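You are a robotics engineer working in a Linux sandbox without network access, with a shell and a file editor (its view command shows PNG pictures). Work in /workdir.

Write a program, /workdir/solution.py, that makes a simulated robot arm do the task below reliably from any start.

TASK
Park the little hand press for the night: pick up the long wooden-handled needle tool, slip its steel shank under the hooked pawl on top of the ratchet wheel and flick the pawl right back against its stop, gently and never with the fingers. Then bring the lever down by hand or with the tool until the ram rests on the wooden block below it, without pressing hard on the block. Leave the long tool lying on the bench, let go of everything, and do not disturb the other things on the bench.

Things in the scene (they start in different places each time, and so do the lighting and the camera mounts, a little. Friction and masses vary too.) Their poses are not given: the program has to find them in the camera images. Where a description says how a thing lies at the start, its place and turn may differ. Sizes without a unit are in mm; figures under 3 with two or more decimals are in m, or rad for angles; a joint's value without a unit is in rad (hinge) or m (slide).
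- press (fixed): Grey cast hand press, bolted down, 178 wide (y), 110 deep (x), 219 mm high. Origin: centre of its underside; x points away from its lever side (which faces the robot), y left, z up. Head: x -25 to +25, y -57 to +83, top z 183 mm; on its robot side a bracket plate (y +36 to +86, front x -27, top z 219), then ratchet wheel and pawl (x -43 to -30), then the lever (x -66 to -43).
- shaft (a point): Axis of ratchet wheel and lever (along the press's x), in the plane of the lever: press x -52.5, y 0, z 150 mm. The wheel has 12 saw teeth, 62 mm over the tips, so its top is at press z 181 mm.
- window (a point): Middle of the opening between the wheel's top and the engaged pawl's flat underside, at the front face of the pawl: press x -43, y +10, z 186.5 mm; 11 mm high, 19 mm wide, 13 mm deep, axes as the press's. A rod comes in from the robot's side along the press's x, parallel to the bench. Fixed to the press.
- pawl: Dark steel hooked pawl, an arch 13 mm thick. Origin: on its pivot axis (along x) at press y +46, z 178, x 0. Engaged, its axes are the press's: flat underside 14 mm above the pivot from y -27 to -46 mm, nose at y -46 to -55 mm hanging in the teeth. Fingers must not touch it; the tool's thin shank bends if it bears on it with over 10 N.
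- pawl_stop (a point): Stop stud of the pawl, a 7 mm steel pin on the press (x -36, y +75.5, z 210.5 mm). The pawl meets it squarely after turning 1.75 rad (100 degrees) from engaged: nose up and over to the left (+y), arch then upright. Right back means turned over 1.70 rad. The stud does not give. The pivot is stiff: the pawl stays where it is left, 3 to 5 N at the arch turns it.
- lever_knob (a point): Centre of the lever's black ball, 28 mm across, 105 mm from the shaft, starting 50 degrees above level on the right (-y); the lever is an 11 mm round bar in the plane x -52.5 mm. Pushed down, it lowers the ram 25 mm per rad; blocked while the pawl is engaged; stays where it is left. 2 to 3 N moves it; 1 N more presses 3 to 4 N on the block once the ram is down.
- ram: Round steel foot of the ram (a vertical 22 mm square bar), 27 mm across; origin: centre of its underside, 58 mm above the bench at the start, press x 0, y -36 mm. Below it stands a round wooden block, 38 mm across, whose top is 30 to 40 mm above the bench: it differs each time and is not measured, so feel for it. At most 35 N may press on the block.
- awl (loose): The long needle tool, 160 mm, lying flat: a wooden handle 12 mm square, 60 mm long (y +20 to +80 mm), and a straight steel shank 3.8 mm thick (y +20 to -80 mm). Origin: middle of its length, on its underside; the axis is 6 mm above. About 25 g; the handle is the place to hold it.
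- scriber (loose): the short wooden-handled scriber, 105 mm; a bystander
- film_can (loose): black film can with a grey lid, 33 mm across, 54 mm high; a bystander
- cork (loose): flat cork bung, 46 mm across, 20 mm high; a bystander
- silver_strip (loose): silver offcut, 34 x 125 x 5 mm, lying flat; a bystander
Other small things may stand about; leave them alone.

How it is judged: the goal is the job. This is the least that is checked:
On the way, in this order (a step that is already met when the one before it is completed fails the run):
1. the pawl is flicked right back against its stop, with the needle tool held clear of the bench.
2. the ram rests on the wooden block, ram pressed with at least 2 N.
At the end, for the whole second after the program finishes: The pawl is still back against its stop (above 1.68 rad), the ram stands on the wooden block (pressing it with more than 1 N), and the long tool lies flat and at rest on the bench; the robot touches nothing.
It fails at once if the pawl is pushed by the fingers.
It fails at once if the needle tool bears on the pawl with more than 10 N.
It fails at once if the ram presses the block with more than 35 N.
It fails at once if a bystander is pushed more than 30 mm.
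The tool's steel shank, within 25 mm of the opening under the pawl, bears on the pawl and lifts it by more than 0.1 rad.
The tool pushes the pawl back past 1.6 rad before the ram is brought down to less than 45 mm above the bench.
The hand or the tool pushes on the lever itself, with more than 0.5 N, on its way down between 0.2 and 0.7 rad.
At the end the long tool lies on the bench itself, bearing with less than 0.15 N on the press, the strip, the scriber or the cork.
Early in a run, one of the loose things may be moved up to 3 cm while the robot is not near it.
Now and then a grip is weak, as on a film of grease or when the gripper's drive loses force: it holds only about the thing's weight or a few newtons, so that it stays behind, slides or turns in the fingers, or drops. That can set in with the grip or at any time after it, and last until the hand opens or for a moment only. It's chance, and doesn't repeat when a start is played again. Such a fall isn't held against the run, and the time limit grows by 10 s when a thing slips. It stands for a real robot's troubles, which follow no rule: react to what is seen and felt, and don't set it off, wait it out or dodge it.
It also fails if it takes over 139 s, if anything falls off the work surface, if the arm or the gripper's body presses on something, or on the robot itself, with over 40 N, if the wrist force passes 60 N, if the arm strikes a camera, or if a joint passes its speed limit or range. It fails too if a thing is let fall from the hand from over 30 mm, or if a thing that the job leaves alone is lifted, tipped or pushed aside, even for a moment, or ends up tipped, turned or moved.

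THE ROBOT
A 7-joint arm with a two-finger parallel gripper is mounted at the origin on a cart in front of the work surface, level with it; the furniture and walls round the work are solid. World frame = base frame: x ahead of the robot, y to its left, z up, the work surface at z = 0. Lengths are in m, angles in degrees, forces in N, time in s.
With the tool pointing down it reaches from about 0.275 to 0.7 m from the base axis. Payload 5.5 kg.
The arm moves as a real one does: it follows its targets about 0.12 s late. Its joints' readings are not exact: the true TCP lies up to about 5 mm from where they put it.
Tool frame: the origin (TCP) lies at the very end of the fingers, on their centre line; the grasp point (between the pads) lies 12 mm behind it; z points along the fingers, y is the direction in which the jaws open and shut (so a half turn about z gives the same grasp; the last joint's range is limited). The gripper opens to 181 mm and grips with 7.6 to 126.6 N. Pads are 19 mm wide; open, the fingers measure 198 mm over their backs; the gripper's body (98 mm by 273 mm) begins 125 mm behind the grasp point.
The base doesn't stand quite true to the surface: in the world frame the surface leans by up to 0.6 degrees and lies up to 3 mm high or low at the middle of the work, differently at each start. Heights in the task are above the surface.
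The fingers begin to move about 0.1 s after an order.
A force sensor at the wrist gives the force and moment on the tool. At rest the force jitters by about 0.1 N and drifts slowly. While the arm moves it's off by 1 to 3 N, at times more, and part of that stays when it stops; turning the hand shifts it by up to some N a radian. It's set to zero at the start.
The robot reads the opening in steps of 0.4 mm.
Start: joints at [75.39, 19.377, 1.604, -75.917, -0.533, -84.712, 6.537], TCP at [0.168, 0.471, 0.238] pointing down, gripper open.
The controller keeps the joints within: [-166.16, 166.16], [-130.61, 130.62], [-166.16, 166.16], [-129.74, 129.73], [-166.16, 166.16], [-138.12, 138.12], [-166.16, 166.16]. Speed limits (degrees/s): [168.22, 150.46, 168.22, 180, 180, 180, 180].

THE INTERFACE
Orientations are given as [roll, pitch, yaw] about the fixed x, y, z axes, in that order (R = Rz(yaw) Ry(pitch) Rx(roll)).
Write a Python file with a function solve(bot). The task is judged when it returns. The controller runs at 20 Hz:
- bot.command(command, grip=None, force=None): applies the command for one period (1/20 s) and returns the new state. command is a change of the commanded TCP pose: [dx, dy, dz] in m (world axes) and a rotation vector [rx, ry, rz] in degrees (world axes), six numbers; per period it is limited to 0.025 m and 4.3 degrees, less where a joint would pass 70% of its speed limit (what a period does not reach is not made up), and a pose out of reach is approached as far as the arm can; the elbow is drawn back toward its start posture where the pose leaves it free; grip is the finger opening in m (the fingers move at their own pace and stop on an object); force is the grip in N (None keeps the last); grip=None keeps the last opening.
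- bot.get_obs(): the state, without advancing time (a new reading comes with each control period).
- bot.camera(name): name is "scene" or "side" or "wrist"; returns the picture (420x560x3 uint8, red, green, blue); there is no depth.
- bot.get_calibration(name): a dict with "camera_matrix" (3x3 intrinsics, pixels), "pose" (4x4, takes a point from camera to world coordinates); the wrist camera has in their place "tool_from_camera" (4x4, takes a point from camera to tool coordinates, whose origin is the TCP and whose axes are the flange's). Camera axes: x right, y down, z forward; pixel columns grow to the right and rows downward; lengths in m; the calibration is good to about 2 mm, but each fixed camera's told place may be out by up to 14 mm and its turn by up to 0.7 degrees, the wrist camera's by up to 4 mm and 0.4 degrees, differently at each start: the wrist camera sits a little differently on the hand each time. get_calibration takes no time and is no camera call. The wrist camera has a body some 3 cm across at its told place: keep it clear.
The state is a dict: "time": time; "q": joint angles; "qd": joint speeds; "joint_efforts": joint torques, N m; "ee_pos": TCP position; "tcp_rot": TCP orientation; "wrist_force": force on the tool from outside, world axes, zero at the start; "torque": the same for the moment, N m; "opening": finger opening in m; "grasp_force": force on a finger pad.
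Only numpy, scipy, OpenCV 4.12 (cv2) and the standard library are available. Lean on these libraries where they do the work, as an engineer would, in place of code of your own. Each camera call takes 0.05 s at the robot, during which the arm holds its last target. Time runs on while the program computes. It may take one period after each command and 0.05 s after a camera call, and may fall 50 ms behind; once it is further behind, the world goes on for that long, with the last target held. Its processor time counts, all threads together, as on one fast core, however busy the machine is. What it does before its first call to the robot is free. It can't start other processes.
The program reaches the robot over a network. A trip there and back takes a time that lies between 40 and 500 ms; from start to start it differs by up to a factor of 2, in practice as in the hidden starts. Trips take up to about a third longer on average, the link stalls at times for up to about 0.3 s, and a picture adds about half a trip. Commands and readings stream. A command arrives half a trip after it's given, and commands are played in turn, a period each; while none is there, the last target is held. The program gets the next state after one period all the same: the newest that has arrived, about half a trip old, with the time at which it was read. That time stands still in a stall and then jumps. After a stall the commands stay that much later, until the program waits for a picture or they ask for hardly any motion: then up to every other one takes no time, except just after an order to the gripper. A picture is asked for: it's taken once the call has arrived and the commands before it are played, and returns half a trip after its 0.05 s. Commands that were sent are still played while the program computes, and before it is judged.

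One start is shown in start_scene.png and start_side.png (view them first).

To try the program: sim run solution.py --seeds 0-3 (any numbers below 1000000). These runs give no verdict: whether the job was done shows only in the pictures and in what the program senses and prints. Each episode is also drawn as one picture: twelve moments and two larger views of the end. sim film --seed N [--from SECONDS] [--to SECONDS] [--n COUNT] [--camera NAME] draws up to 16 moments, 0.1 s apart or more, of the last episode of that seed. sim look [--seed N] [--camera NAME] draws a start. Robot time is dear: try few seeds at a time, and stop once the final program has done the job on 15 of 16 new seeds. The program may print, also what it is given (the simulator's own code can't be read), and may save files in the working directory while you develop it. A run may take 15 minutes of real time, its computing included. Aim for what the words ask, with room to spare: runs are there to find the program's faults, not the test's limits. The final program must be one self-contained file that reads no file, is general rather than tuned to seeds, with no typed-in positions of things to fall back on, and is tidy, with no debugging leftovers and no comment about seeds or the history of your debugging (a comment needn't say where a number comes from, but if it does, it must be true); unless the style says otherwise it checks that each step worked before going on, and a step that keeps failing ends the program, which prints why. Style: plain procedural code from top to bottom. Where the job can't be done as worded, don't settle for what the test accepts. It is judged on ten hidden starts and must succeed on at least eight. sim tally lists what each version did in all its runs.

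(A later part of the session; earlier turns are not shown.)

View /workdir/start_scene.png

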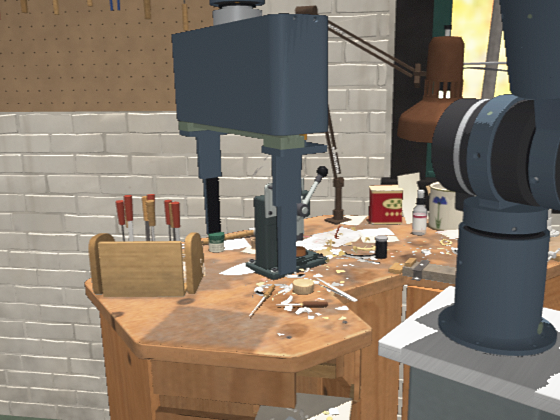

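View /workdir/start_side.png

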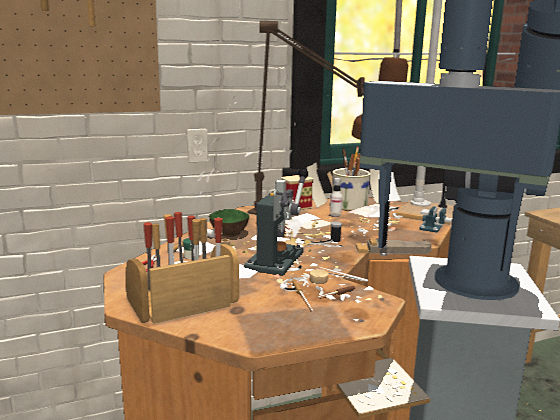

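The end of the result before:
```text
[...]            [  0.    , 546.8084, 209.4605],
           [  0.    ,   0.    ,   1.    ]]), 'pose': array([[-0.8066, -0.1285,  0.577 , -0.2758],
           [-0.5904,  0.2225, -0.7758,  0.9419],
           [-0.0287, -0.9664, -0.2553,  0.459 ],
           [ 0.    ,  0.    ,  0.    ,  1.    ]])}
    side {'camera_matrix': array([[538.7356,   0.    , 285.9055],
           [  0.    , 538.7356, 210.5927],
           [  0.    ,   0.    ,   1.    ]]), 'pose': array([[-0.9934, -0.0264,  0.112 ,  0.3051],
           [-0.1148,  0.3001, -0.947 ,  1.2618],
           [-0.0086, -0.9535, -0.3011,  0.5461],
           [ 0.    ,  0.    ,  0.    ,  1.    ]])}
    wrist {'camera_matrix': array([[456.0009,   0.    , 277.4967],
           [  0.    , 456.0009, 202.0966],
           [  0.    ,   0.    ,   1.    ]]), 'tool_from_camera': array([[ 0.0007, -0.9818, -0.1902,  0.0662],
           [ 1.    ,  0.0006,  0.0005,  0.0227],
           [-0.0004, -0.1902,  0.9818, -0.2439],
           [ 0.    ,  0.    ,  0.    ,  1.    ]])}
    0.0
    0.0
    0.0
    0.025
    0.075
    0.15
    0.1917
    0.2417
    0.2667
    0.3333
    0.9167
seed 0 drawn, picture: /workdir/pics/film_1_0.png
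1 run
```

```bash
cd /workdir; cat > t.py <<'E'
import numpy as np
K=np.array([[546.8,0,280.8],[0,546.8,209.5],[0,0,1]]);P=np.array([[-0.8066, -0.1285,  0.577 , -0.2758],[-0.5904,  0.2225, -0.7758,  0.9419],[-0.0287, -0.9664, -0.2553,  0.459 ]])
for n,p in dict(press=(285,265),awl=(262,300),cork=(303,290),scr=(305,305),can=(381,257),rack=(150,295),strip=(335,290),lamp=(337,220)).items():
    d=P[:,:3]@np.linalg.solve(K,[*p,1]);print(n,P[:,3]-d*P[2,3]/d[2])
E
python3 t.py; for s in 1 2 3 4; do sim look --seed $s --camera side; done; python3 -c "
import cv2,numpy as np
a=[cv2.imread(f'pics/look_{i}.png') for i in (2,3,4,5)];print(a[0].shape)
cv2.imwrite('d/m.png',np.vstack([np.hstack(a[:2]),np.hstack(a[2:])]))"
```

View /workdir/d/m.png

```text
press [ 0.44819782 -0.04169242  0.        ]
awl [0.37067775 0.14560897 0.        ]
cork [ 3.28927878e-01  5.89679557e-02 -5.55111512e-17]
scr [0.2841009  0.11847163 0.        ]
can [ 2.81152870e-01 -2.10113350e-01 -5.55111512e-17]
rack [0.58563698 0.25286961 0.        ]
strip [0.27228119 0.02306499 0.        ]
lamp [ 0.53941827 -0.43806319  0.        ]
picture: /workdir/pics/look_2.png
picture: /workdir/pics/look_3.png
picture: /workdir/pics/look_4.png
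picture: /workdir/pics/look_5.png
(420, 560, 3)
```

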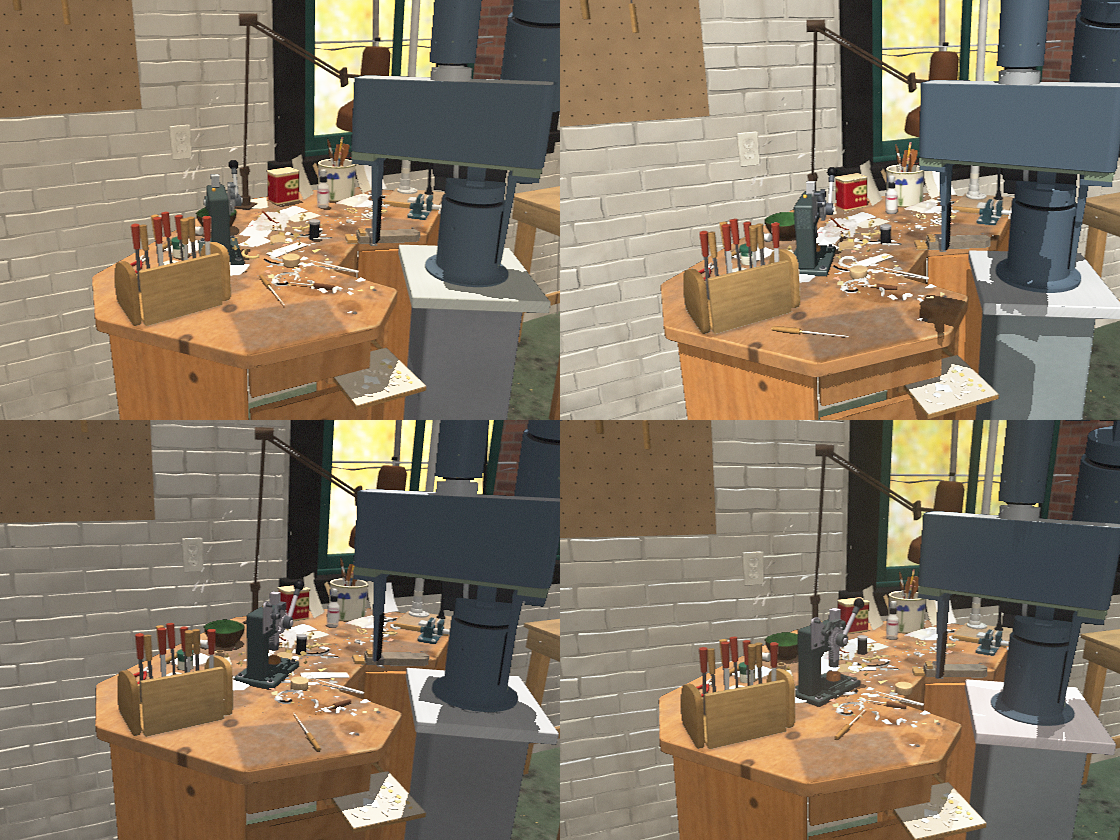

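```bash
cd /workdir; cat > lib.py <<'E'
import numpy as np, cv2, pickle, time
from scipy.spatial.transform import Rotation as Rot
np.set_printoptions(precision=4,suppress=True,linewidth=150)
class A: pass
def init(bot):
    a=A();a.bot=bot;o=bot.get_obs();a.p=o['ee_pos'].copy();a.R=Rot.from_euler('xyz',o['tcp_rot'],degrees=True);a.log=[];a.shots=[]
    a.cal={n:bot.get_calibration(n) for n in ('scene','side','wrist')}
    return a
def step(a,p,R,**k):
    o=a.bot.command([*(p-a.p),*(R*a.R.inv()).as_rotvec(degrees=True)],**k);a.p=np.array(p);a.R=R;a.log.append(dict(o,cp=a.p,cR=R.as_matrix()));return o
def move(a,p,R=None,v=.2,w=45,**k):
    R=a.R if R is None else R;p=np.array(p,float);p0,R0=a.p,a.R;rv=(R*R0.inv()).as_rotvec()
    n=int(max(np.linalg.norm(p-p0)/v,np.degrees(np.linalg.norm(rv))/w,.2)*20*1.5)+1
    for i in range(1,n+1):
        s=i/n;s=s*s*(3-2*s);o=step(a,p0+s*(p-p0),Rot.from_rotvec(rv*s)*R0,**k)
    return o
def wait(a,n,**k):
    for i in range(n):o=step(a,a.p,a.R,**k)
    return o
def shot(a,names=('wrist',)):
    wait(a,8)
    im={n:a.bot.camera(n) for n in names};o=wait(a,1);a.shots.append(dict(im=im,o=o,cp=a.p,cR=a.R.as_matrix()))
    print(o['time'],o['ee_pos'],o['ee_pos']-a.p,o['q'],o['wrist_force'])
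def ori(yaw,tilt=0): return Rot.from_euler('z',yaw,degrees=True)*Rot.from_euler('y',-tilt,degrees=True)*Rot.from_euler('x',180,degrees=True)
def save(a,tag):
    k=int(a.cal['wrist']['camera_matrix'][0,0]*1000)
    pickle.dump(dict(log=a.log,shots=a.shots,cal=a.cal),open(f'/workdir/d/{tag}_{k}.pk','wb'));print('saved',k)
E
cat > b1.py <<'E'
def solve(bot):
    a=init(bot)
    shot(a,('wrist','scene','side'))
    move(a,[.33,.27,.30],ori(10));shot(a,('wrist','scene','side'))
    move(a,[.40,.15,.30],ori(0));shot(a)
    move(a,[.48,0,.31],ori(0));shot(a)
    move(a,[.40,0,.30],ori(0,25));shot(a)
    move(a,[.40,0,.27],ori(0,45));shot(a,('wrist','scene','side'))
    move(a,[.42,0.05,.29],ori(-30,35));shot(a)
    save(a,'s')
E
cat lib.py b1.py > p1.py; sim run p1.py --seeds 0
```

```text
seed 0: ran (18.9 s)
  peaks (forces smoothed over 0.04 s; joint_speed as a share of its limit): {'wrist_N': 2.45, 'joint_speed': 0.71}
  printed:
    1.9333 [0.1674 0.4708 0.2381] [-0. -0. -0.] [ 75.3914  19.4044   1.6083 -75.948   -0.5272 -84.7127   6.539 ] [ 0.0927  0.0441 -0.0367]
    6.0583 [0.3302 0.2702 0.3006] [0.0002 0.0002 0.0006] [ 54.9497  12.3012 -10.8457 -76.1866   2.2622 -91.6641  34.4324] [ 5.5126 -4.815  -0.0114]
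    8.1417 [0.4012 0.1517 0.3008] [0.0012 0.0017 0.0008] [ 36.7839  12.7418 -11.6393 -75.6727   2.6083 -91.6669  25.4357] [ 5.7434 -6.0598  0.1728]
    10.475 [0.4817 0.0013 0.3113] [0.0017 0.0013 0.0013] [ 11.0637  18.9725  -7.0893 -65.4653   2.3763 -95.4802   4.4916] [ 6.0212 -5.974   0.1033]
    12.275 [ 0.4004 -0.0008  0.3   ] [ 0.0004 -0.0008 -0.    ] [  23.9432  -19.9535   -5.697  -113.0951  -10.8462  -63.294    21.1773] [ 5.5315 -5.9738  2.9606]
    15.15 [ 0.379  -0.004   0.2796] [-0.021  -0.004   0.0096] [ -19.1401  -37.7965   16.4243 -129.7136   15.656   -52.21     -8.0741] [ 4.7964 -6.0372  4.263 ]
    17.2833 [0.3982 0.0465 0.299 ] [-0.0218 -0.0035  0.009 ] [ -37.4122  -36.1061   51.8743 -117.0741   12.2369  -67.4528   41.0753] [ 5.0461 -9.8531  3.0712]
    saved 456000
seed 0 drawn, picture: /workdir/pics/film_2_0.png
1 run
```

```bash
cd /workdir; cat > v.py <<'E'
import pickle,cv2,numpy as np,sys
D=pickle.load(open(sys.argv[1],'rb'))
ims=[im[...,::-1] for s in D['shots'] for n,im in s['im'].items() if len(sys.argv)>2 or n=='wrist']
while len(ims)%3: ims.append(ims[0]*0)
cv2.imwrite('d/m.png',np.vstack([np.hstack(ims[i:i+3]) for i in range(0,len(ims),3)]))
E
python3 v.py d/s_456000.pk a
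```

View /workdir/d/m.png

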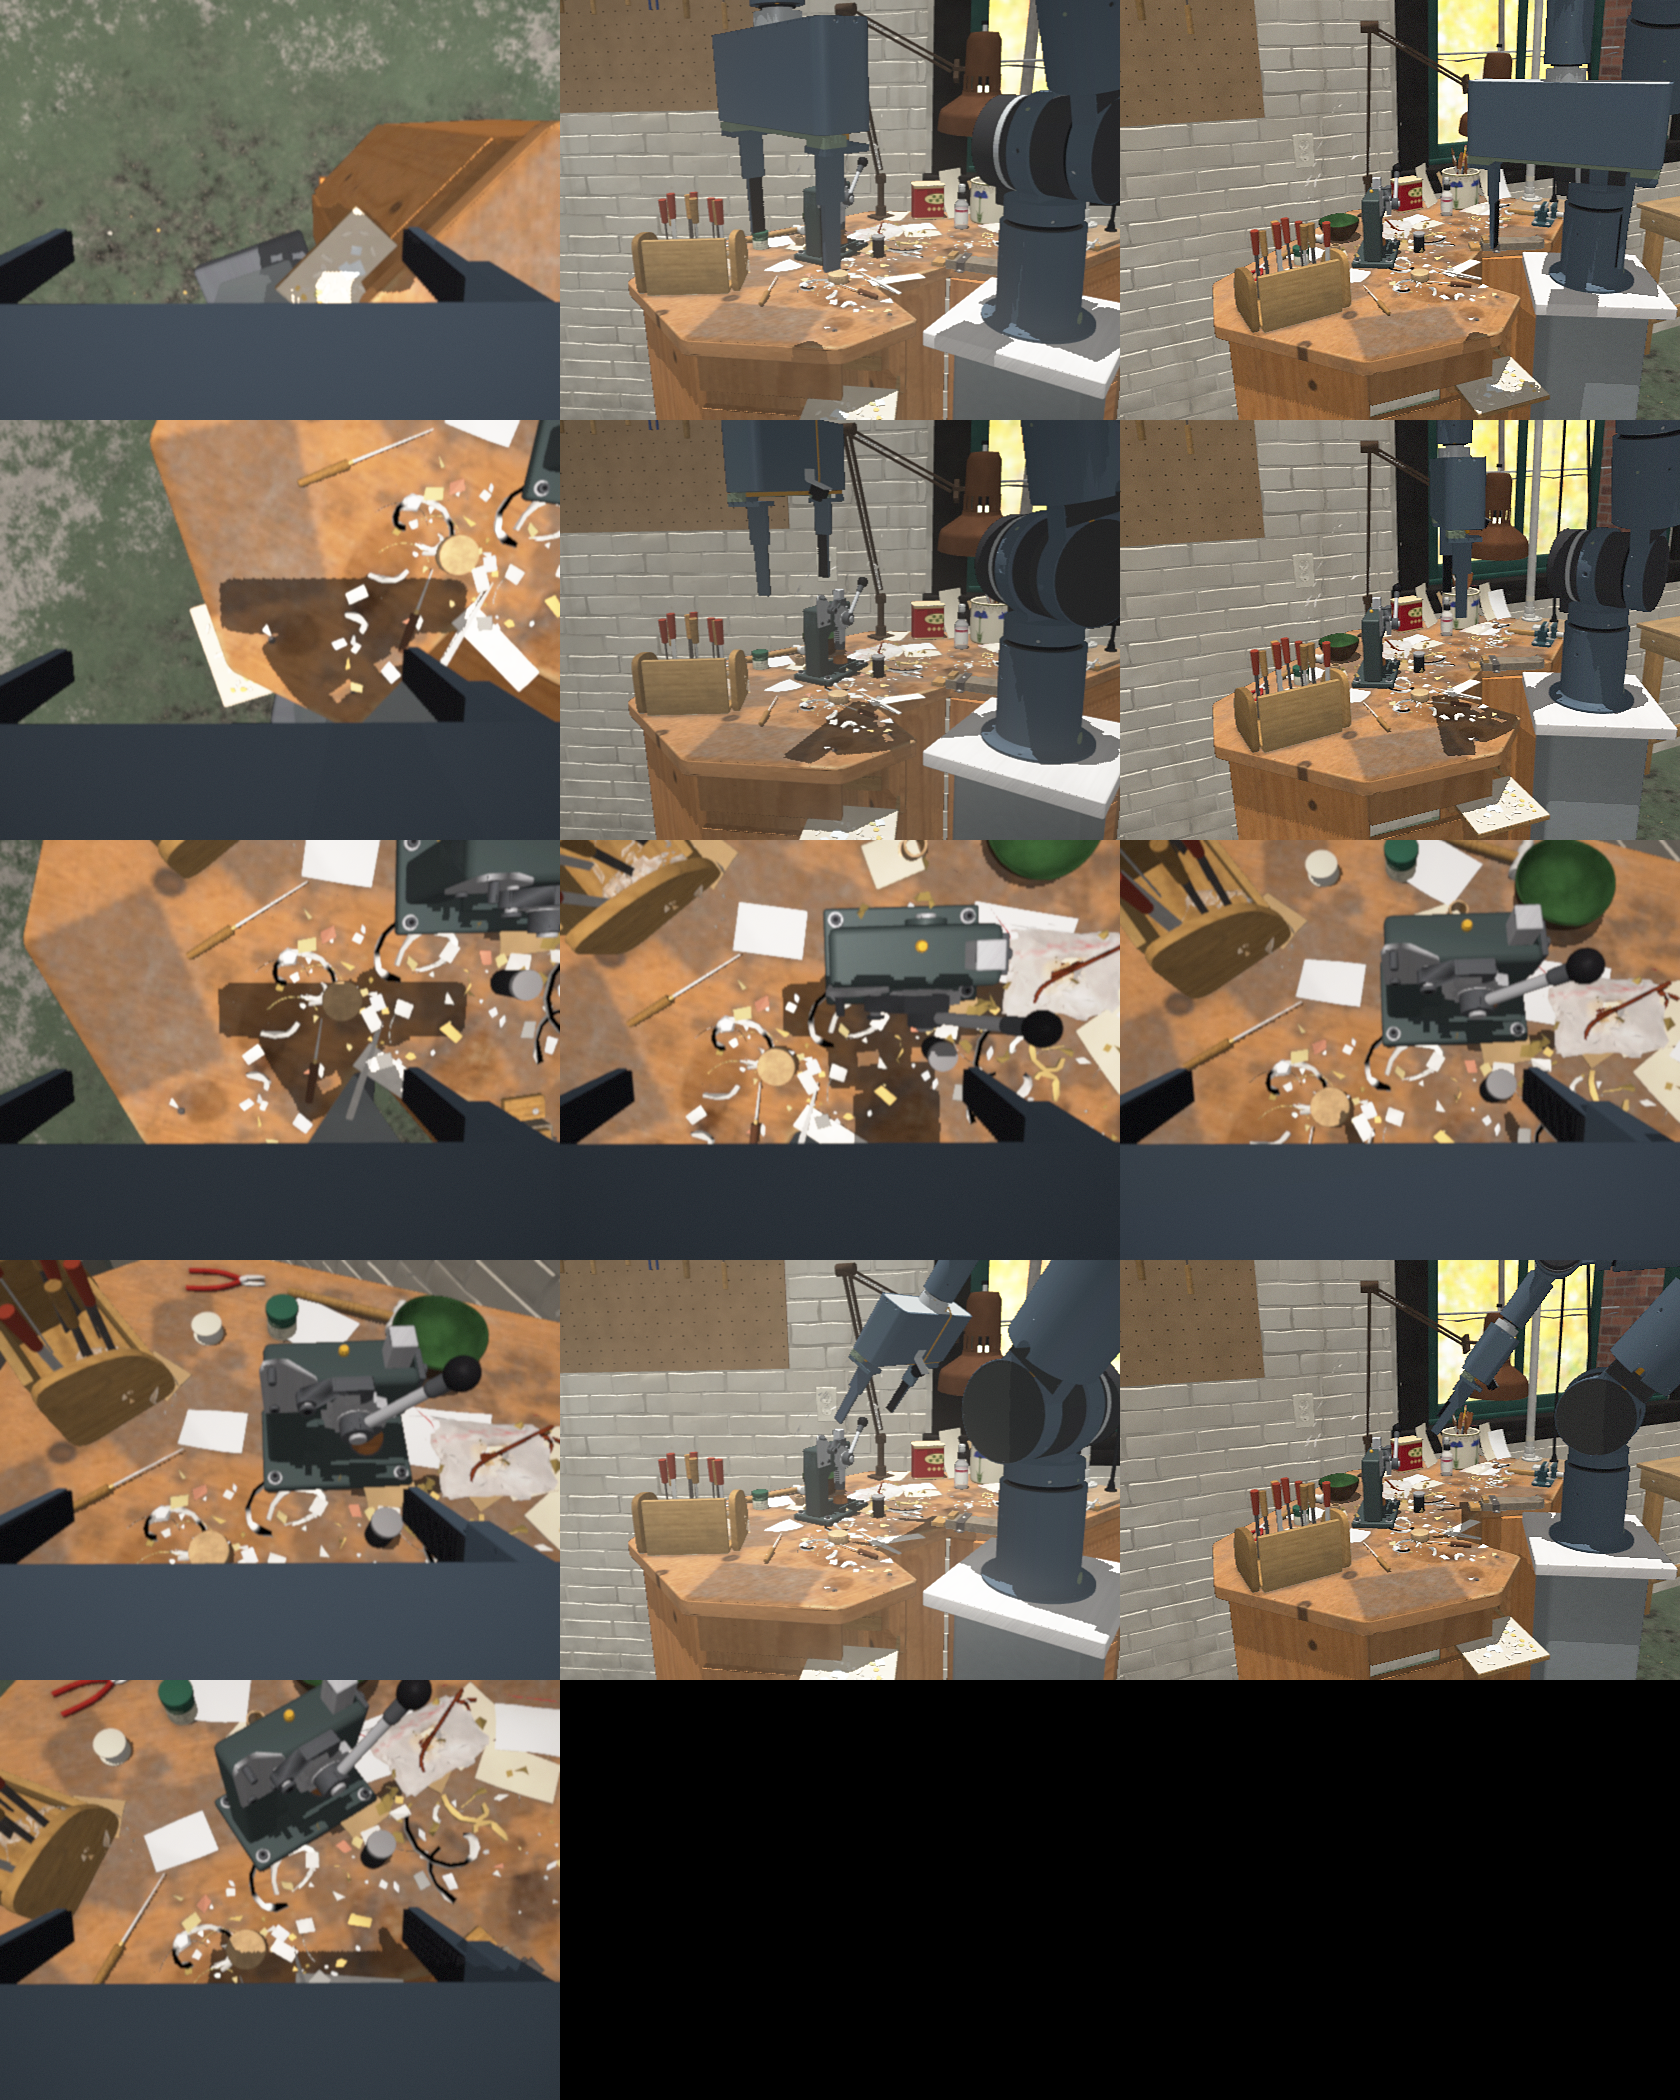

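```bash
cd /workdir; cat > t.py <<'E'
from lib import *
D=pickle.load(open('d/s_456000.pk','rb'))
S=D['shots']
c=lambda i,x,y:cv2.resize(S[i]['im']['wrist'][y:y+220,x:x+260,::-1],None,fx=3.4,fy=3.4,interpolation=cv2.INTER_CUBIC)
g=lambda im:(255*(im/255.)**.65).astype('uint8')
cv2.imwrite('d/m.png',g(np.vstack([np.hstack([c(3,250,30),c(4,240,30)]),np.hstack([c(5,240,40),c(6,190,0)])])))
from scipy.optimize import least_squares
L=D['log'][::5]
def fk(q,x):
    T=np.eye(4)
    for i,(ax,s) in enumerate(zip('zyzyzyz',[1,1,1,-1,1,-1,1])):
        M=np.eye(4);M[:3,:3]=Rot.from_euler(ax,s*q[i],degrees=True).as_matrix();M[:3,3]=[x[7+i],0,x[i]];T=T@M
    return T[:3,3],T[:3,:3]
r=least_squares(lambda x:np.concatenate([fk(o['q'],x)[0]-o['ee_pos'] for o in L]+[x*1e-4]),np.ones(14)*.1)
print(r.x,np.abs(r.fun).max());print(Rot.from_matrix(fk(L[0]['q'],r.x)[1]).as_euler('xyz',degrees=True),L[0]['tcp_rot'])
for o in D['log'][:130:3]:print(round(o['time'],2),o['cp'],o['ee_pos'],o['wrist_force'],o['torque'])
E
python3 t.py
```

View /workdir/d/m.png

```text
[ 0.3137  0.3137  0.3495  0.3397  0.2291  0.2552  0.9297  0.038  -0.2712  0.1231 -0.2652  0.4287 -0.3125 -0.166 ] 0.049978751447905534
[ 179.9966   -0.0591 -109.5816] [-179.9966    0.0591   70.4184]
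0.0 [0.1674 0.4708 0.2381] [0.1674 0.4708 0.2381] [0. 0. 0.] [-0.0028 -0.0018 -0.0042]
0.03 [0.1674 0.4708 0.2381] [0.1674 0.4708 0.238 ] [ 0.0362 -0.026   0.0154] [-0.0028 -0.0053  0.0068]
0.19 [0.1674 0.4708 0.2381] [0.1675 0.4708 0.2381] [ 0.0482  0.0254 -0.0361] [-0.0042 -0.0025 -0.0026]
1.98 [0.1677 0.4705 0.2382] [0.1674 0.4708 0.238 ] [ 0.0792 -0.0675 -0.0449] [ 0.0084 -0.002  -0.0049]
2.09 [0.1718 0.4655 0.2397] [0.1674 0.4708 0.2381] [ 0.1047 -0.0587 -0.1375] [-0.0069 -0.0071 -0.0017]
2.28 [0.18   0.4553 0.2429] [0.1675 0.4708 0.2381] [ 0.0115 -0.0441 -0.058 ] [0.0114 0.0004 0.0064]
2.44 [0.1917 0.4408 0.2473] [0.1675 0.4708 0.2381] [ 0.0199  0.0743 -0.0408] [ 0.0061  0.002  -0.002 ]
2.54 [0.2061 0.4231 0.2528] [0.168  0.4706 0.2383] [-1.4229  0.4533 -0.4661] [0.0552 0.0804 0.0091]
2.73 [0.2224 0.4029 0.259 ] [0.1787 0.4613 0.2434] [ 0.9058  1.0358 -1.2978] [0.0208 0.0038 0.0123]
2.88 [0.2398 0.3814 0.2656] [0.1901 0.4451 0.2476] [ 0.9473 -0.9052  0.0531] [ 0.0122 -0.014  -0.0008]
2.99 [0.2576 0.3594 0.2724] [0.1999 0.4324 0.2512] [ 0.9892 -1.4828 -0.0145] [ 0.0064 -0.0334 -0.0042]
3.15 [0.2751 0.3379 0.2791] [0.2164 0.4121 0.2575] [ 2.2886 -0.3013 -0.4365] [-0.0219 -0.0697 -0.0133]
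3.33 [0.2913 0.3178 0.2853] [0.2363 0.3874 0.2651] [ 4.0252 -2.3777 -0.5122] [-0.0401 -0.1013 -0.0163]
3.47 [0.3057 0.3    0.2907] [0.2531 0.3666 0.2715] [ 3.4549 -1.5412  0.146 ] [-0.0455 -0.1151 -0.0318]
3.58 [0.3174 0.2856 0.2952] [0.2653 0.3498 0.2756] [ 4.4287 -2.6383 -0.1596] [-0.0586 -0.134  -0.0276]
3.74 [0.3257 0.2754 0.2983] [0.2821 0.3236 0.2802] [ 4.1302 -3.8207 -0.8292] [-0.1461 -0.1491 -0.0438]
3.88 [0.3297 0.2704 0.2999] [0.2965 0.3079 0.2864] [ 5.8623 -2.8592  0.4622] [-0.1288 -0.2034 -0.048 ]
4.08 [0.33 0.27 0.3 ] [0.3152 0.2878 0.2943] [ 5.8636 -5.2859  0.1937] [-0.1679 -0.2228 -0.0673]
4.19 [0.33 0.27 0.3 ] [0.3222 0.2796 0.2972] [ 6.2367 -5.5034  0.1105] [-0.188  -0.2103 -0.057 ]
4.38 [0.33 0.27 0.3 ] [0.3295 0.2705 0.2998] [ 4.9368 -4.4509 -0.4022] [-0.1832 -0.2106 -0.0613]
6.19 [0.3318 0.2669 0.3   ] [0.3302 0.2702 0.3005] [ 5.5084 -4.9196 -0.1815] [-0.1927 -0.206  -0.0672]
6.33 [0.34   0.2528 0.3   ] [0.33   0.2705 0.3005] [ 5.4625 -4.7631 -0.1013] [-0.1634 -0.197  -0.0616]
6.49 [0.3527 0.231  0.3   ] [0.3302 0.2704 0.3003] [ 5.1411 -4.4111 -0.258 ] [-0.1381 -0.1821 -0.0595]
6.64 [0.3675 0.2057 0.3   ] [0.3324 0.2656 0.2997] [ 5.4327 -4.5017 -0.0086] [-0.1245 -0.1579 -0.0754]
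6.74 [0.3819 0.1811 0.3   ] [0.337  0.2577 0.2999] [ 4.9285 -4.1019  0.2745] [-0.0775 -0.1393 -0.0489]
6.95 [0.3933 0.1614 0.3   ] [0.3554 0.2259 0.3007] [ 5.4375 -5.0253  0.758 ] [-0.1574 -0.2139 -0.0644]
7.09 [0.3995 0.1508 0.3   ] [0.3693 0.1997 0.3014] [ 5.7781 -5.4607  0.9952] [-0.2425 -0.2611 -0.0489]
7.22 [0.4  0.15 0.3 ] [0.379  0.1781 0.3007] [ 5.0517 -5.5318 -0.5494] [-0.271  -0.1511 -0.0704]
7.38 [0.4  0.15 0.3 ] [0.3905 0.1581 0.3001] [ 6.609  -6.8014 -0.1818] [-0.3027 -0.2374 -0.0717]
7.53 [0.4  0.15 0.3 ] [0.3982 0.1494 0.3004] [ 6.5582 -5.8499 -0.0463] [-0.2396 -0.2675 -0.0607]
8.24 [0.4013 0.1475 0.3002] [0.4014 0.1515 0.3013] [ 5.85   -5.9752  0.2671] [-0.2242 -0.2039 -0.0668]
8.38 [0.4077 0.1355 0.301 ] [0.4015 0.1513 0.3015] [ 5.837  -6.134  -0.0567] [-0.2225 -0.1949 -0.0612]
8.54 [0.4181 0.1161 0.3023] [0.4007 0.1505 0.3008] [ 5.9289 -5.8464 -0.0556] [-0.1931 -0.2012 -0.0647]
8.7 [0.4308 0.0922 0.3039] [0.4015 0.148  0.3006] [ 5.5829 -6.0781  0.3208] [-0.1863 -0.1772 -0.0772]
8.8 [0.4446 0.0664 0.3056] [0.4031 0.1422 0.3005] [ 6.1061 -4.813  -0.4064] [-0.1225 -0.1942 -0.0693]
8.98 [0.4579 0.0415 0.3072] [0.4124 0.1211 0.3027] [ 5.357  -5.9966  0.9805] [-0.1685 -0.1889 -0.0657]
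9.12 [0.4692 0.0203 0.3086] [0.4243 0.0991 0.3043] [ 6.0266 -5.921   0.6364] [-0.1756 -0.1922 -0.0522]
9.29 [0.4771 0.0055 0.3096] [0.4393 0.0693 0.3063] [ 6.3489 -6.0694 -0.682 ] [-0.1923 -0.227  -0.0775]
9.45 [0.48 0.   0.31] [0.4532 0.0418 0.3081] [ 6.1115 -6.1558  0.8263] [-0.2402 -0.216  -0.0651]
9.57 [0.48 0.   0.31] [0.4624 0.0243 0.3092] [ 6.4852 -6.7722  0.0919] [-0.2442 -0.2226 -0.0756]
9.73 [0.48 0.   0.31] [0.4725 0.0052 0.3102] [ 6.1466 -6.9153 -0.239 ] [-0.2888 -0.2126 -0.0592]
10.47 [0.48 0.   0.31] [0.4817 0.0013 0.3113] [ 6.0212 -5.974   0.1033] [-0.2151 -0.2018 -0.0702]
10.59 [0.4734 0.     0.3092] [0.4815 0.001  0.3115] [ 6.0664 -5.8282  0.246 ] [-0.1971 -0.2186 -0.0685]
10.72 [0.4571 0.     0.3071] [0.4806 0.0008 0.3107] [ 5.9214 -6.098   0.3309] [-0.2146 -0.2026 -0.0678]
```

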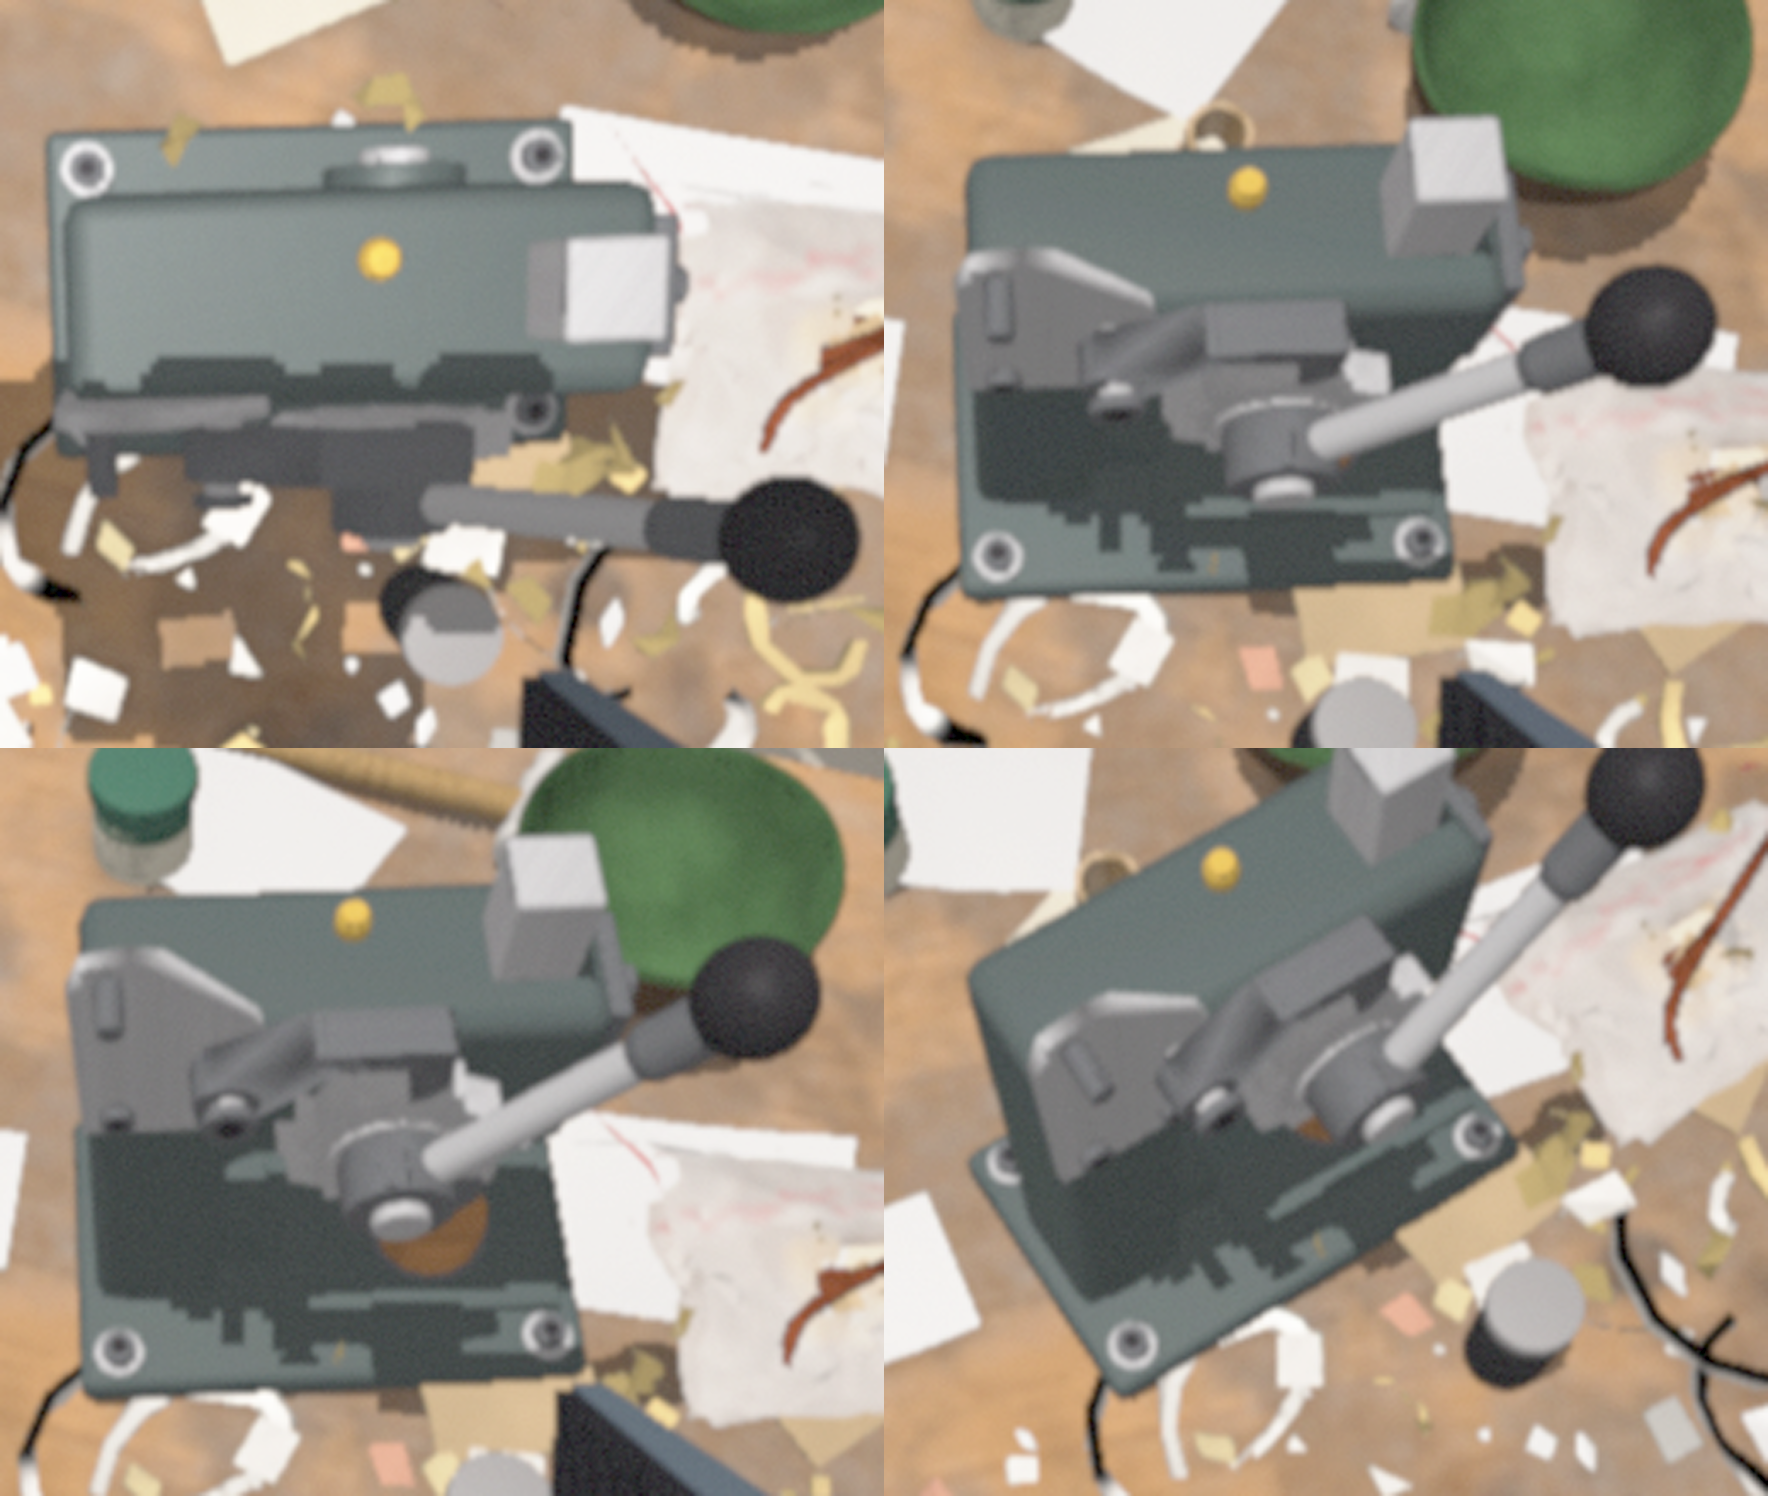

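```bash
cd /workdir; cat > t.py <<'E'
from lib import *
from scipy.optimize import least_squares
D=pickle.load(open('d/s_456000.pk','rb'))
S=D['shots'];K=D['cal']['wrist']['camera_matrix'];TC=D['cal']['wrist']['tool_from_camera']
def cam(i):
    o=S[i]['o'];T=np.eye(4);T[:3,:3]=Rot.from_euler('xyz',o['tcp_rot'],degrees=True).as_matrix();T[:3,3]=o['ee_pos'];return T@TC
def proj(T,p,K=K):
    c=T[:3,:3].T@(p-T[:3,3]);return (K@c)[:2]/c[2]
off={3:(250,30,0,0),4:(240,30,884,0),5:(240,40,0,748),6:(190,0,884,748)}
def px(i,u,v):
    x,y,a,b=off[i];return np.array([x+(u-a+.5)/3.4-.5,y+(v-b+.5)/3.4-.5])
F=dict(knob={3:(789,539),4:(1650,325),5:(754,997)},cap={3:(380,259),4:(1247,188),5:(353,918),6:(1220,868)},
ram={3:(618,288),4:(1458,158),5:(557,871)},bFL={4:(997,554),5:(119,1350),6:(1132,1343)},bFR={3:(533,410),4:(1420,541),5:(548,1333),6:(1477,1136)},
bBL={3:(87,168),6:(1005,1163)},hub={4:(1283,492),5:(401,1222),6:(1388,1118)},piv={4:(1114,408),5:(231,1127),6:(1219,1113)},stud={3:(103,490),4:(1001,333),5:(110,1031),6:(1099,1090)},
pawlTL={4:(1207,355),5:(317,1060),6:(1278,1019)},pawlTR={4:(1348,350),5:(455,1056),6:(1391,953)},brk={4:(1055,252),5:(160,950),6:(1110,996)})
P={}
for n,f in F.items():
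    r=least_squares(lambda p:np.concatenate([proj(cam(i),p)-px(i,*u) for i,u in f.items()]),[.5,0,.1]);P[n]=r.x;print(n,r.x,r.fun.round(1))
d=P['bFL']-P['bFR'];yaw=np.arctan2(-d[0],d[1]);R=Rot.from_euler('z',yaw);o=P['knob']-R.apply([-.0525,-.0675,.2304]);print(np.degrees(yaw),o)
for n in P:print(n,R.inv().apply(P[n]-o)*1000)
c=D['cal']
for n,a,b in [('lamp',(415,120),(378,130))]:
  r=least_squares(lambda p:np.r_[proj(c['scene']['pose'],p,c['scene']['camera_matrix'])-a,proj(c['side']['pose'],p,c['side']['camera_matrix'])-b],[.5,0,.1]);print(n,r.x,r.fun)
for n,f in dict(tip={1:(434,10),2:(307,42),3:(180,115),4:(182,165)},butt={1:(299,64),2:(188,116),3:(70,184),4:(50,240)}).items():
    r=least_squares(lambda p:np.concatenate([proj(cam(i),p)-u for i,u in f.items() if i<4]),[.5,0,.1]);print(n,r.x,r.fun.round(1))
L=D['log'][::4]
def fk(q,x,sg):
    T=np.eye(4)
    for i,(ax,s) in enumerate(zip('zyzyzyz',sg)):
        M=np.eye(4);M[:3,:3]=Rot.from_euler(ax,s*q[i],degrees=True).as_matrix();M[:3,3]=[x[7+i],x[14+i],x[i]];T=T@M
    return T[:3,3],T[:3,:3]@np.diag([-1,-1,1])
import itertools
for s in itertools.product([1,-1],repeat=3):
    sg=[1,1,s[0],-1,s[1],-1,s[2]]
    e=max((Rot.from_matrix(fk(o['q'],np.zeros(21),sg)[1])*Rot.from_euler('xyz',o['tcp_rot'],degrees=True).inv()).magnitude() for o in L);print(sg,e)
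    if e<.01:
        r=least_squares(lambda x:np.concatenate([fk(o['q'],x,sg)[0]-o['ee_pos'] for o in L]+[x*1e-4]),np.ones(21)*.1);print(r.x.reshape(3,7),np.abs(r.fun).max())
E
python3 t.py
```

```bash
cd /workdir; for s in $(seq 5 20); do sim look --seed $s --camera side >/dev/null; done; python3 -c "
import cv2,numpy as np
a=[cv2.resize(cv2.imread(f'pics/look_{i}.png')[150:380,90:430],None,fx=1.4,fy=1.4) for i in range(6,22)]
cv2.imwrite('d/m.png',np.vstack([np.hstack(a[i:i+4]) for i in range(0,16,4)]))"
```

View /workdir/d/m.png

```text
knob [ 0.4961 -0.1672  0.2278] [-3.6 -0.9  1.4  1.6  2.3 -1.7]
cap [ 0.5559 -0.0859  0.182 ] [-3.2 -1.5  0.5 -0.   0.5 -2.3  4.   1.8]
ram [ 0.5486 -0.1342  0.2076] [-3.1 -0.7  1.7  1.6  1.8 -1.6]
bFL [ 0.5114 -0.0191 -0.0128] [ 0.2 -1.   0.3 -0.8  0.4  1.9]
bFR [ 0.5083 -0.1718  0.0096] [-2.5 -1.4 -0.1  0.3  0.5 -1.7  3.3  1.2]
bBL [ 0.5891 -0.015   0.0145] [-2.9 -1.   3.3 -0.7]
hub [ 0.4909 -0.1013  0.1291] [ 0.3 -1.3  0.4 -1.   0.5  2.4]
piv [ 0.5059 -0.0524  0.1571] [ 1.1 -1.5 -0.2 -1.2  0.4  2.8]
stud [ 0.5043 -0.0214  0.2071] [-2.5 -1.7  0.   0.2 -0.3 -2.6  4.4  2. ]
pawlTL [ 0.5121 -0.0741  0.1791] [ 0.3 -1.7  0.3 -0.9  0.7  2.6]
pawlTR [ 0.5139 -0.1103  0.1776] [-0.2 -1.5  0.9 -1.1  0.6  2.7]
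brk [ 0.5283 -0.0343  0.2036] [-0.2 -1.3  0.5 -0.6  0.6  1.8]
-1.1760377562445443 [ 0.55   -0.1008 -0.0026]
knob [-52.5 -67.5 230.4]
cap [  5.6294  15.0314 184.605 ]
ram [ -0.6941 -33.3842 210.2073]
bFL [-40.2078  80.863  -10.2416]
bFR [-40.2078 -71.8408  12.1496]
bBL [37.3818 86.5493 17.0821]
hub [-59.0566  -1.6851 131.6798]
piv [-45.1124  47.4477 159.648 ]
stud [-47.2635  78.4727 209.6576]
pawlTL [-38.4476  25.883  181.6537]
pawlTR [-35.8547 -10.2264 180.1221]
brk [-23.0412  66.086  206.1945]
lamp [ 0.2241 -0.2521  0.32  ] [-0.4496  3.9191  0.3717 -4.7757]
tip [ 0.5491  0.0982 -0.0196] [ 1.8 -0.3 -2.8  2.   1.2 -1.5]
butt [ 0.4625  0.2421 -0.0208] [ 1.7 -0.5 -2.7  2.3  1.1 -1.6]
[1, 1, 1, -1, 1, -1, 1] 7.748855035499738e-16
[[ 0.1608  0.1608  0.2154  0.2154  0.1764  0.1764  0.456 ]
 [ 0.      0.     -0.      0.     -0.      0.      0.    ]
 [-0.      0.0499  0.0499 -0.0445 -0.0445 -0.0319 -0.0319]] 4.560498400652532e-05
[1, 1, 1, -1, 1, -1, -1] 1.2019117046728085
[1, 1, 1, -1, -1, -1, 1] 0.5663366074014481
[1, 1, 1, -1, -1, -1, -1] 1.4797925870888926
[1, 1, -1, -1, 1, -1, 1] 1.75523335520816
[1, 1, -1, -1, 1, -1, -1] 1.608981139123748
[1, 1, -1, -1, -1, -1, 1] 1.5434360711237134
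[1, 1, -1, -1, -1, -1, -1] 1.6040919624628152
```

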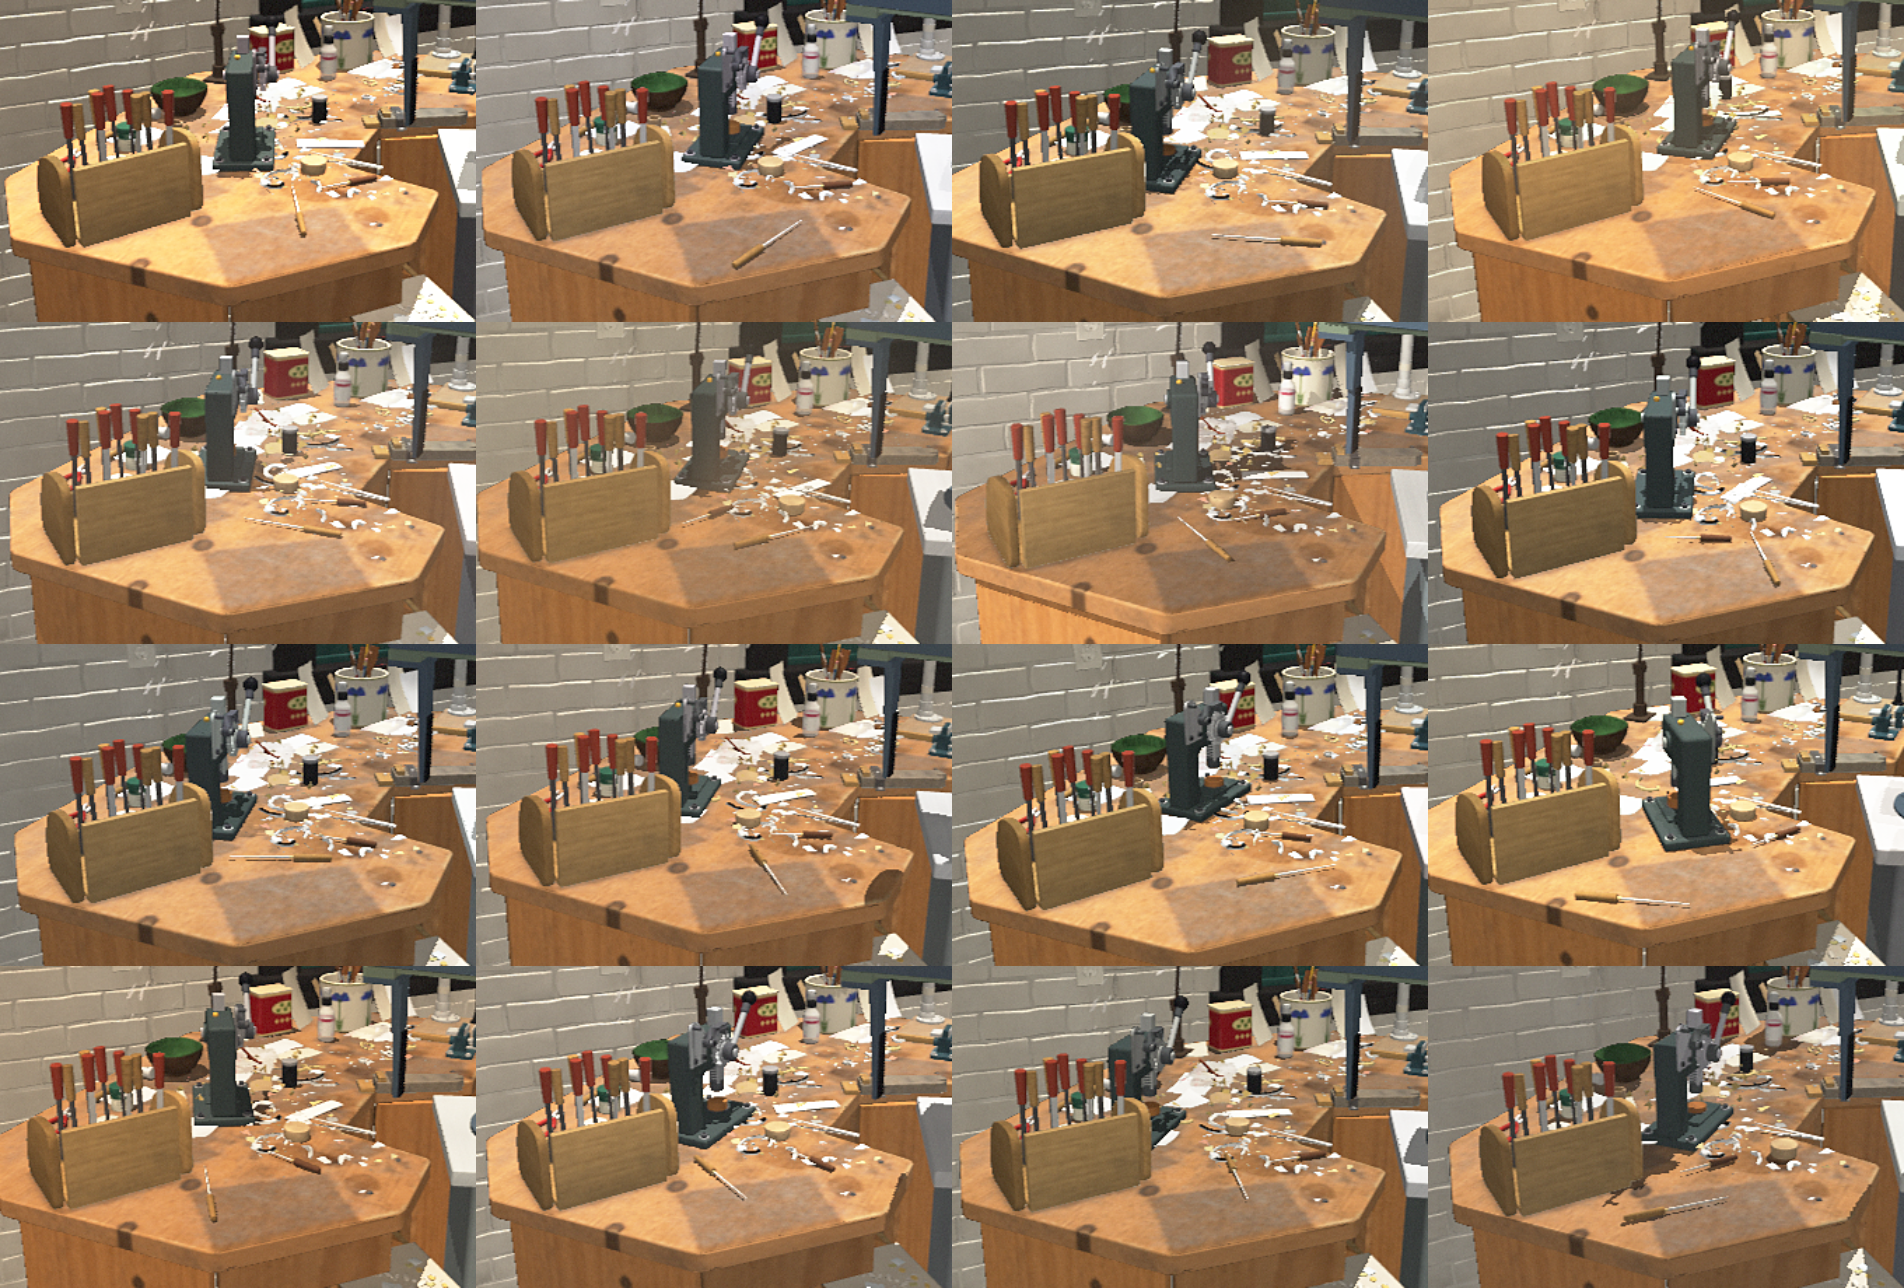

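```bash
cd /workdir; cat > t.py <<'E'
from lib import *
from scipy.optimize import least_squares
D=pickle.load(open('d/s_456000.pk','rb'))
S=D['shots'];K=D['cal']['wrist']['camera_matrix'];TC=D['cal']['wrist']['tool_from_camera']
def cam(i):
    o=S[i]['o'];T=np.eye(4);T[:3,:3]=Rot.from_euler('xyz',o['tcp_rot'],degrees=True).as_matrix();T[:3,3]=o['ee_pos'];return T
sift=cv2.SIFT_create(contrastThreshold=.02);m=np.zeros((420,560),'uint8');m[:295]=1;m[220:,:80]=0;m[220:,395:]=0
F={i:sift.detectAndCompute(cv2.cvtColor(S[i]['im']['wrist'],cv2.COLOR_RGB2GRAY),m) for i in range(1,7)}
M=[]
def back(T,u,z,k1=0,f=1):
    n=(u-K[:2,2])/(K[0,0]*f);n=n*(1+k1*(n**2).sum(1,keepdims=True));d=np.c_[n,np.ones(len(n))]@T[:3,:3].T
    return (T[:3,3]+d*((z-T[2,3])/d[:,2:]))[:,:2]
for i in range(1,7):
  for j in range(i+1,7):
    g=[a for a,b in cv2.BFMatcher().knnMatch(F[i][1],F[j][1],k=2) if a.distance<.7*b.distance]
    if len(g)<10: continue
    u=np.array([F[i][0][a.queryIdx].pt for a in g]);v=np.array([F[j][0][a.trainIdx].pt for a in g])
    H,ok=cv2.findHomography(u,v,cv2.RANSAC,2.5);ok=ok.ravel()>0
    if ok.sum()<10: continue
    e=back(cam(i)@TC,u[ok],0)-back(cam(j)@TC,v[ok],0);print(i,j,ok.sum(),e.mean(0)*1000,e.std(0)*1000);M.append((i,j,u[ok],v[ok]))
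def res(x,use):
    x=x*use;d=np.eye(4);d[:3,:3]=Rot.from_rotvec(x[3:6]).as_matrix();d[:3,3]=x[6:9]
    def C(i):
        e=np.eye(4);e[:3,:3]=Rot.from_rotvec(x[9+3*(i-1):12+3*(i-1)]).as_matrix();return cam(i)@TC@d@e
    return np.r_[np.concatenate([(back(C(i),u,x[0],x[1],1+x[2])-back(C(j),v,x[0],x[1],1+x[2])).ravel()*1000 for i,j,u,v in M]),x[6:9]/.002,x[9:]/.005]
for use in ([1,0,0]+[0]*24,[1,1,0]+[0]*24,[1,1,1]+[0]*24,[1,1,0]+[1]*6+[0]*18,[1,0,0]+[1]*24,[1,1,0]+[1]*24):
    r=least_squares(res,np.zeros(27),args=(np.array(use),),loss='soft_l1');print(r.x*use,np.median(abs(r.fun)))
E
python3 t.py
```

```text
1 2 73 [-2.0933 -4.9784] [0.7169 0.9383]
1 3 26 [-1.419  -3.3952] [0.6995 1.4414]
1 4 53 [-0.6547 -4.5562] [0.9076 1.2773]
1 5 44 [ 1.9143 -4.6967] [0.7617 1.1403]
1 6 57 [-3.6943 -7.7729] [1.0339 1.0853]
2 3 55 [0.8912 1.0329] [0.5331 0.8291]
2 4 69 [1.5291 0.0321] [0.6049 0.895 ]
2 5 50 [ 4.4086 -0.23  ] [0.922  0.8266]
2 6 94 [-1.7412 -2.9808] [0.776  0.7123]
3 4 47 [ 0.5296 -0.8366] [0.7668 0.9973]
3 5 34 [ 3.4346 -1.0297] [1.1801 0.8906]
3 6 48 [-3.8695 -4.2882] [2.4881 0.7634]
4 5 192 [ 2.6952 -0.3332] [1.1482 1.1144]
4 6 208 [-3.5111 -2.2079] [0.661  1.3112]
5 6 175 [-6.3963 -2.5274] [1.4106 1.647 ]
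[0.0004 0.     0.     0.     0.     0.     0.     0.     0.     0.     0.     0.     0.     0.     0.     0.     0.     0.     0.     0.     0.
 0.     0.     0.     0.     0.     0.    ] 2.6466282933268297
[-0.0017 -0.0575  0.      0.      0.      0.      0.      0.      0.      0.      0.      0.      0.      0.      0.      0.      0.      0.
  0.      0.      0.      0.      0.      0.      0.      0.      0.    ] 2.528336054893998
[-0.002  -0.0108  0.0142  0.      0.      0.      0.      0.      0.      0.      0.      0.      0.      0.      0.      0.      0.      0.
  0.      0.      0.      0.      0.      0.      0.      0.      0.    ] 2.471932067115823
[-0.0052  0.0167  0.     -0.0081 -0.0046 -0.0067  0.0086 -0.0112  0.0079  0.      0.      0.     -0.      0.     -0.      0.     -0.      0.
  0.      0.      0.      0.      0.      0.      0.      0.      0.    ] 0.8848395027727385
[ 0.0247  0.      0.     -0.0112  0.0044  0.0068 -0.004  -0.0126  0.008   0.0059  0.0173  0.004  -0.0048  0.0111  0.0022 -0.0125 -0.0067 -0.0059
  0.0018 -0.0041 -0.0003  0.0109 -0.0041  0.0006 -0.0022  0.001  -0.0017] 0.44474171188796374
[ 0.0261 -0.0214 -0.     -0.0114  0.0046  0.0106 -0.0044 -0.0134  0.0194  0.0118  0.0302  0.0044 -0.001   0.0178  0.0024 -0.0137 -0.0073 -0.0065
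 -0.0004 -0.0044 -0.0003  0.008  -0.0042  0.0007 -0.0035  0.0009 -0.002 ] 0.4423393433994338
```

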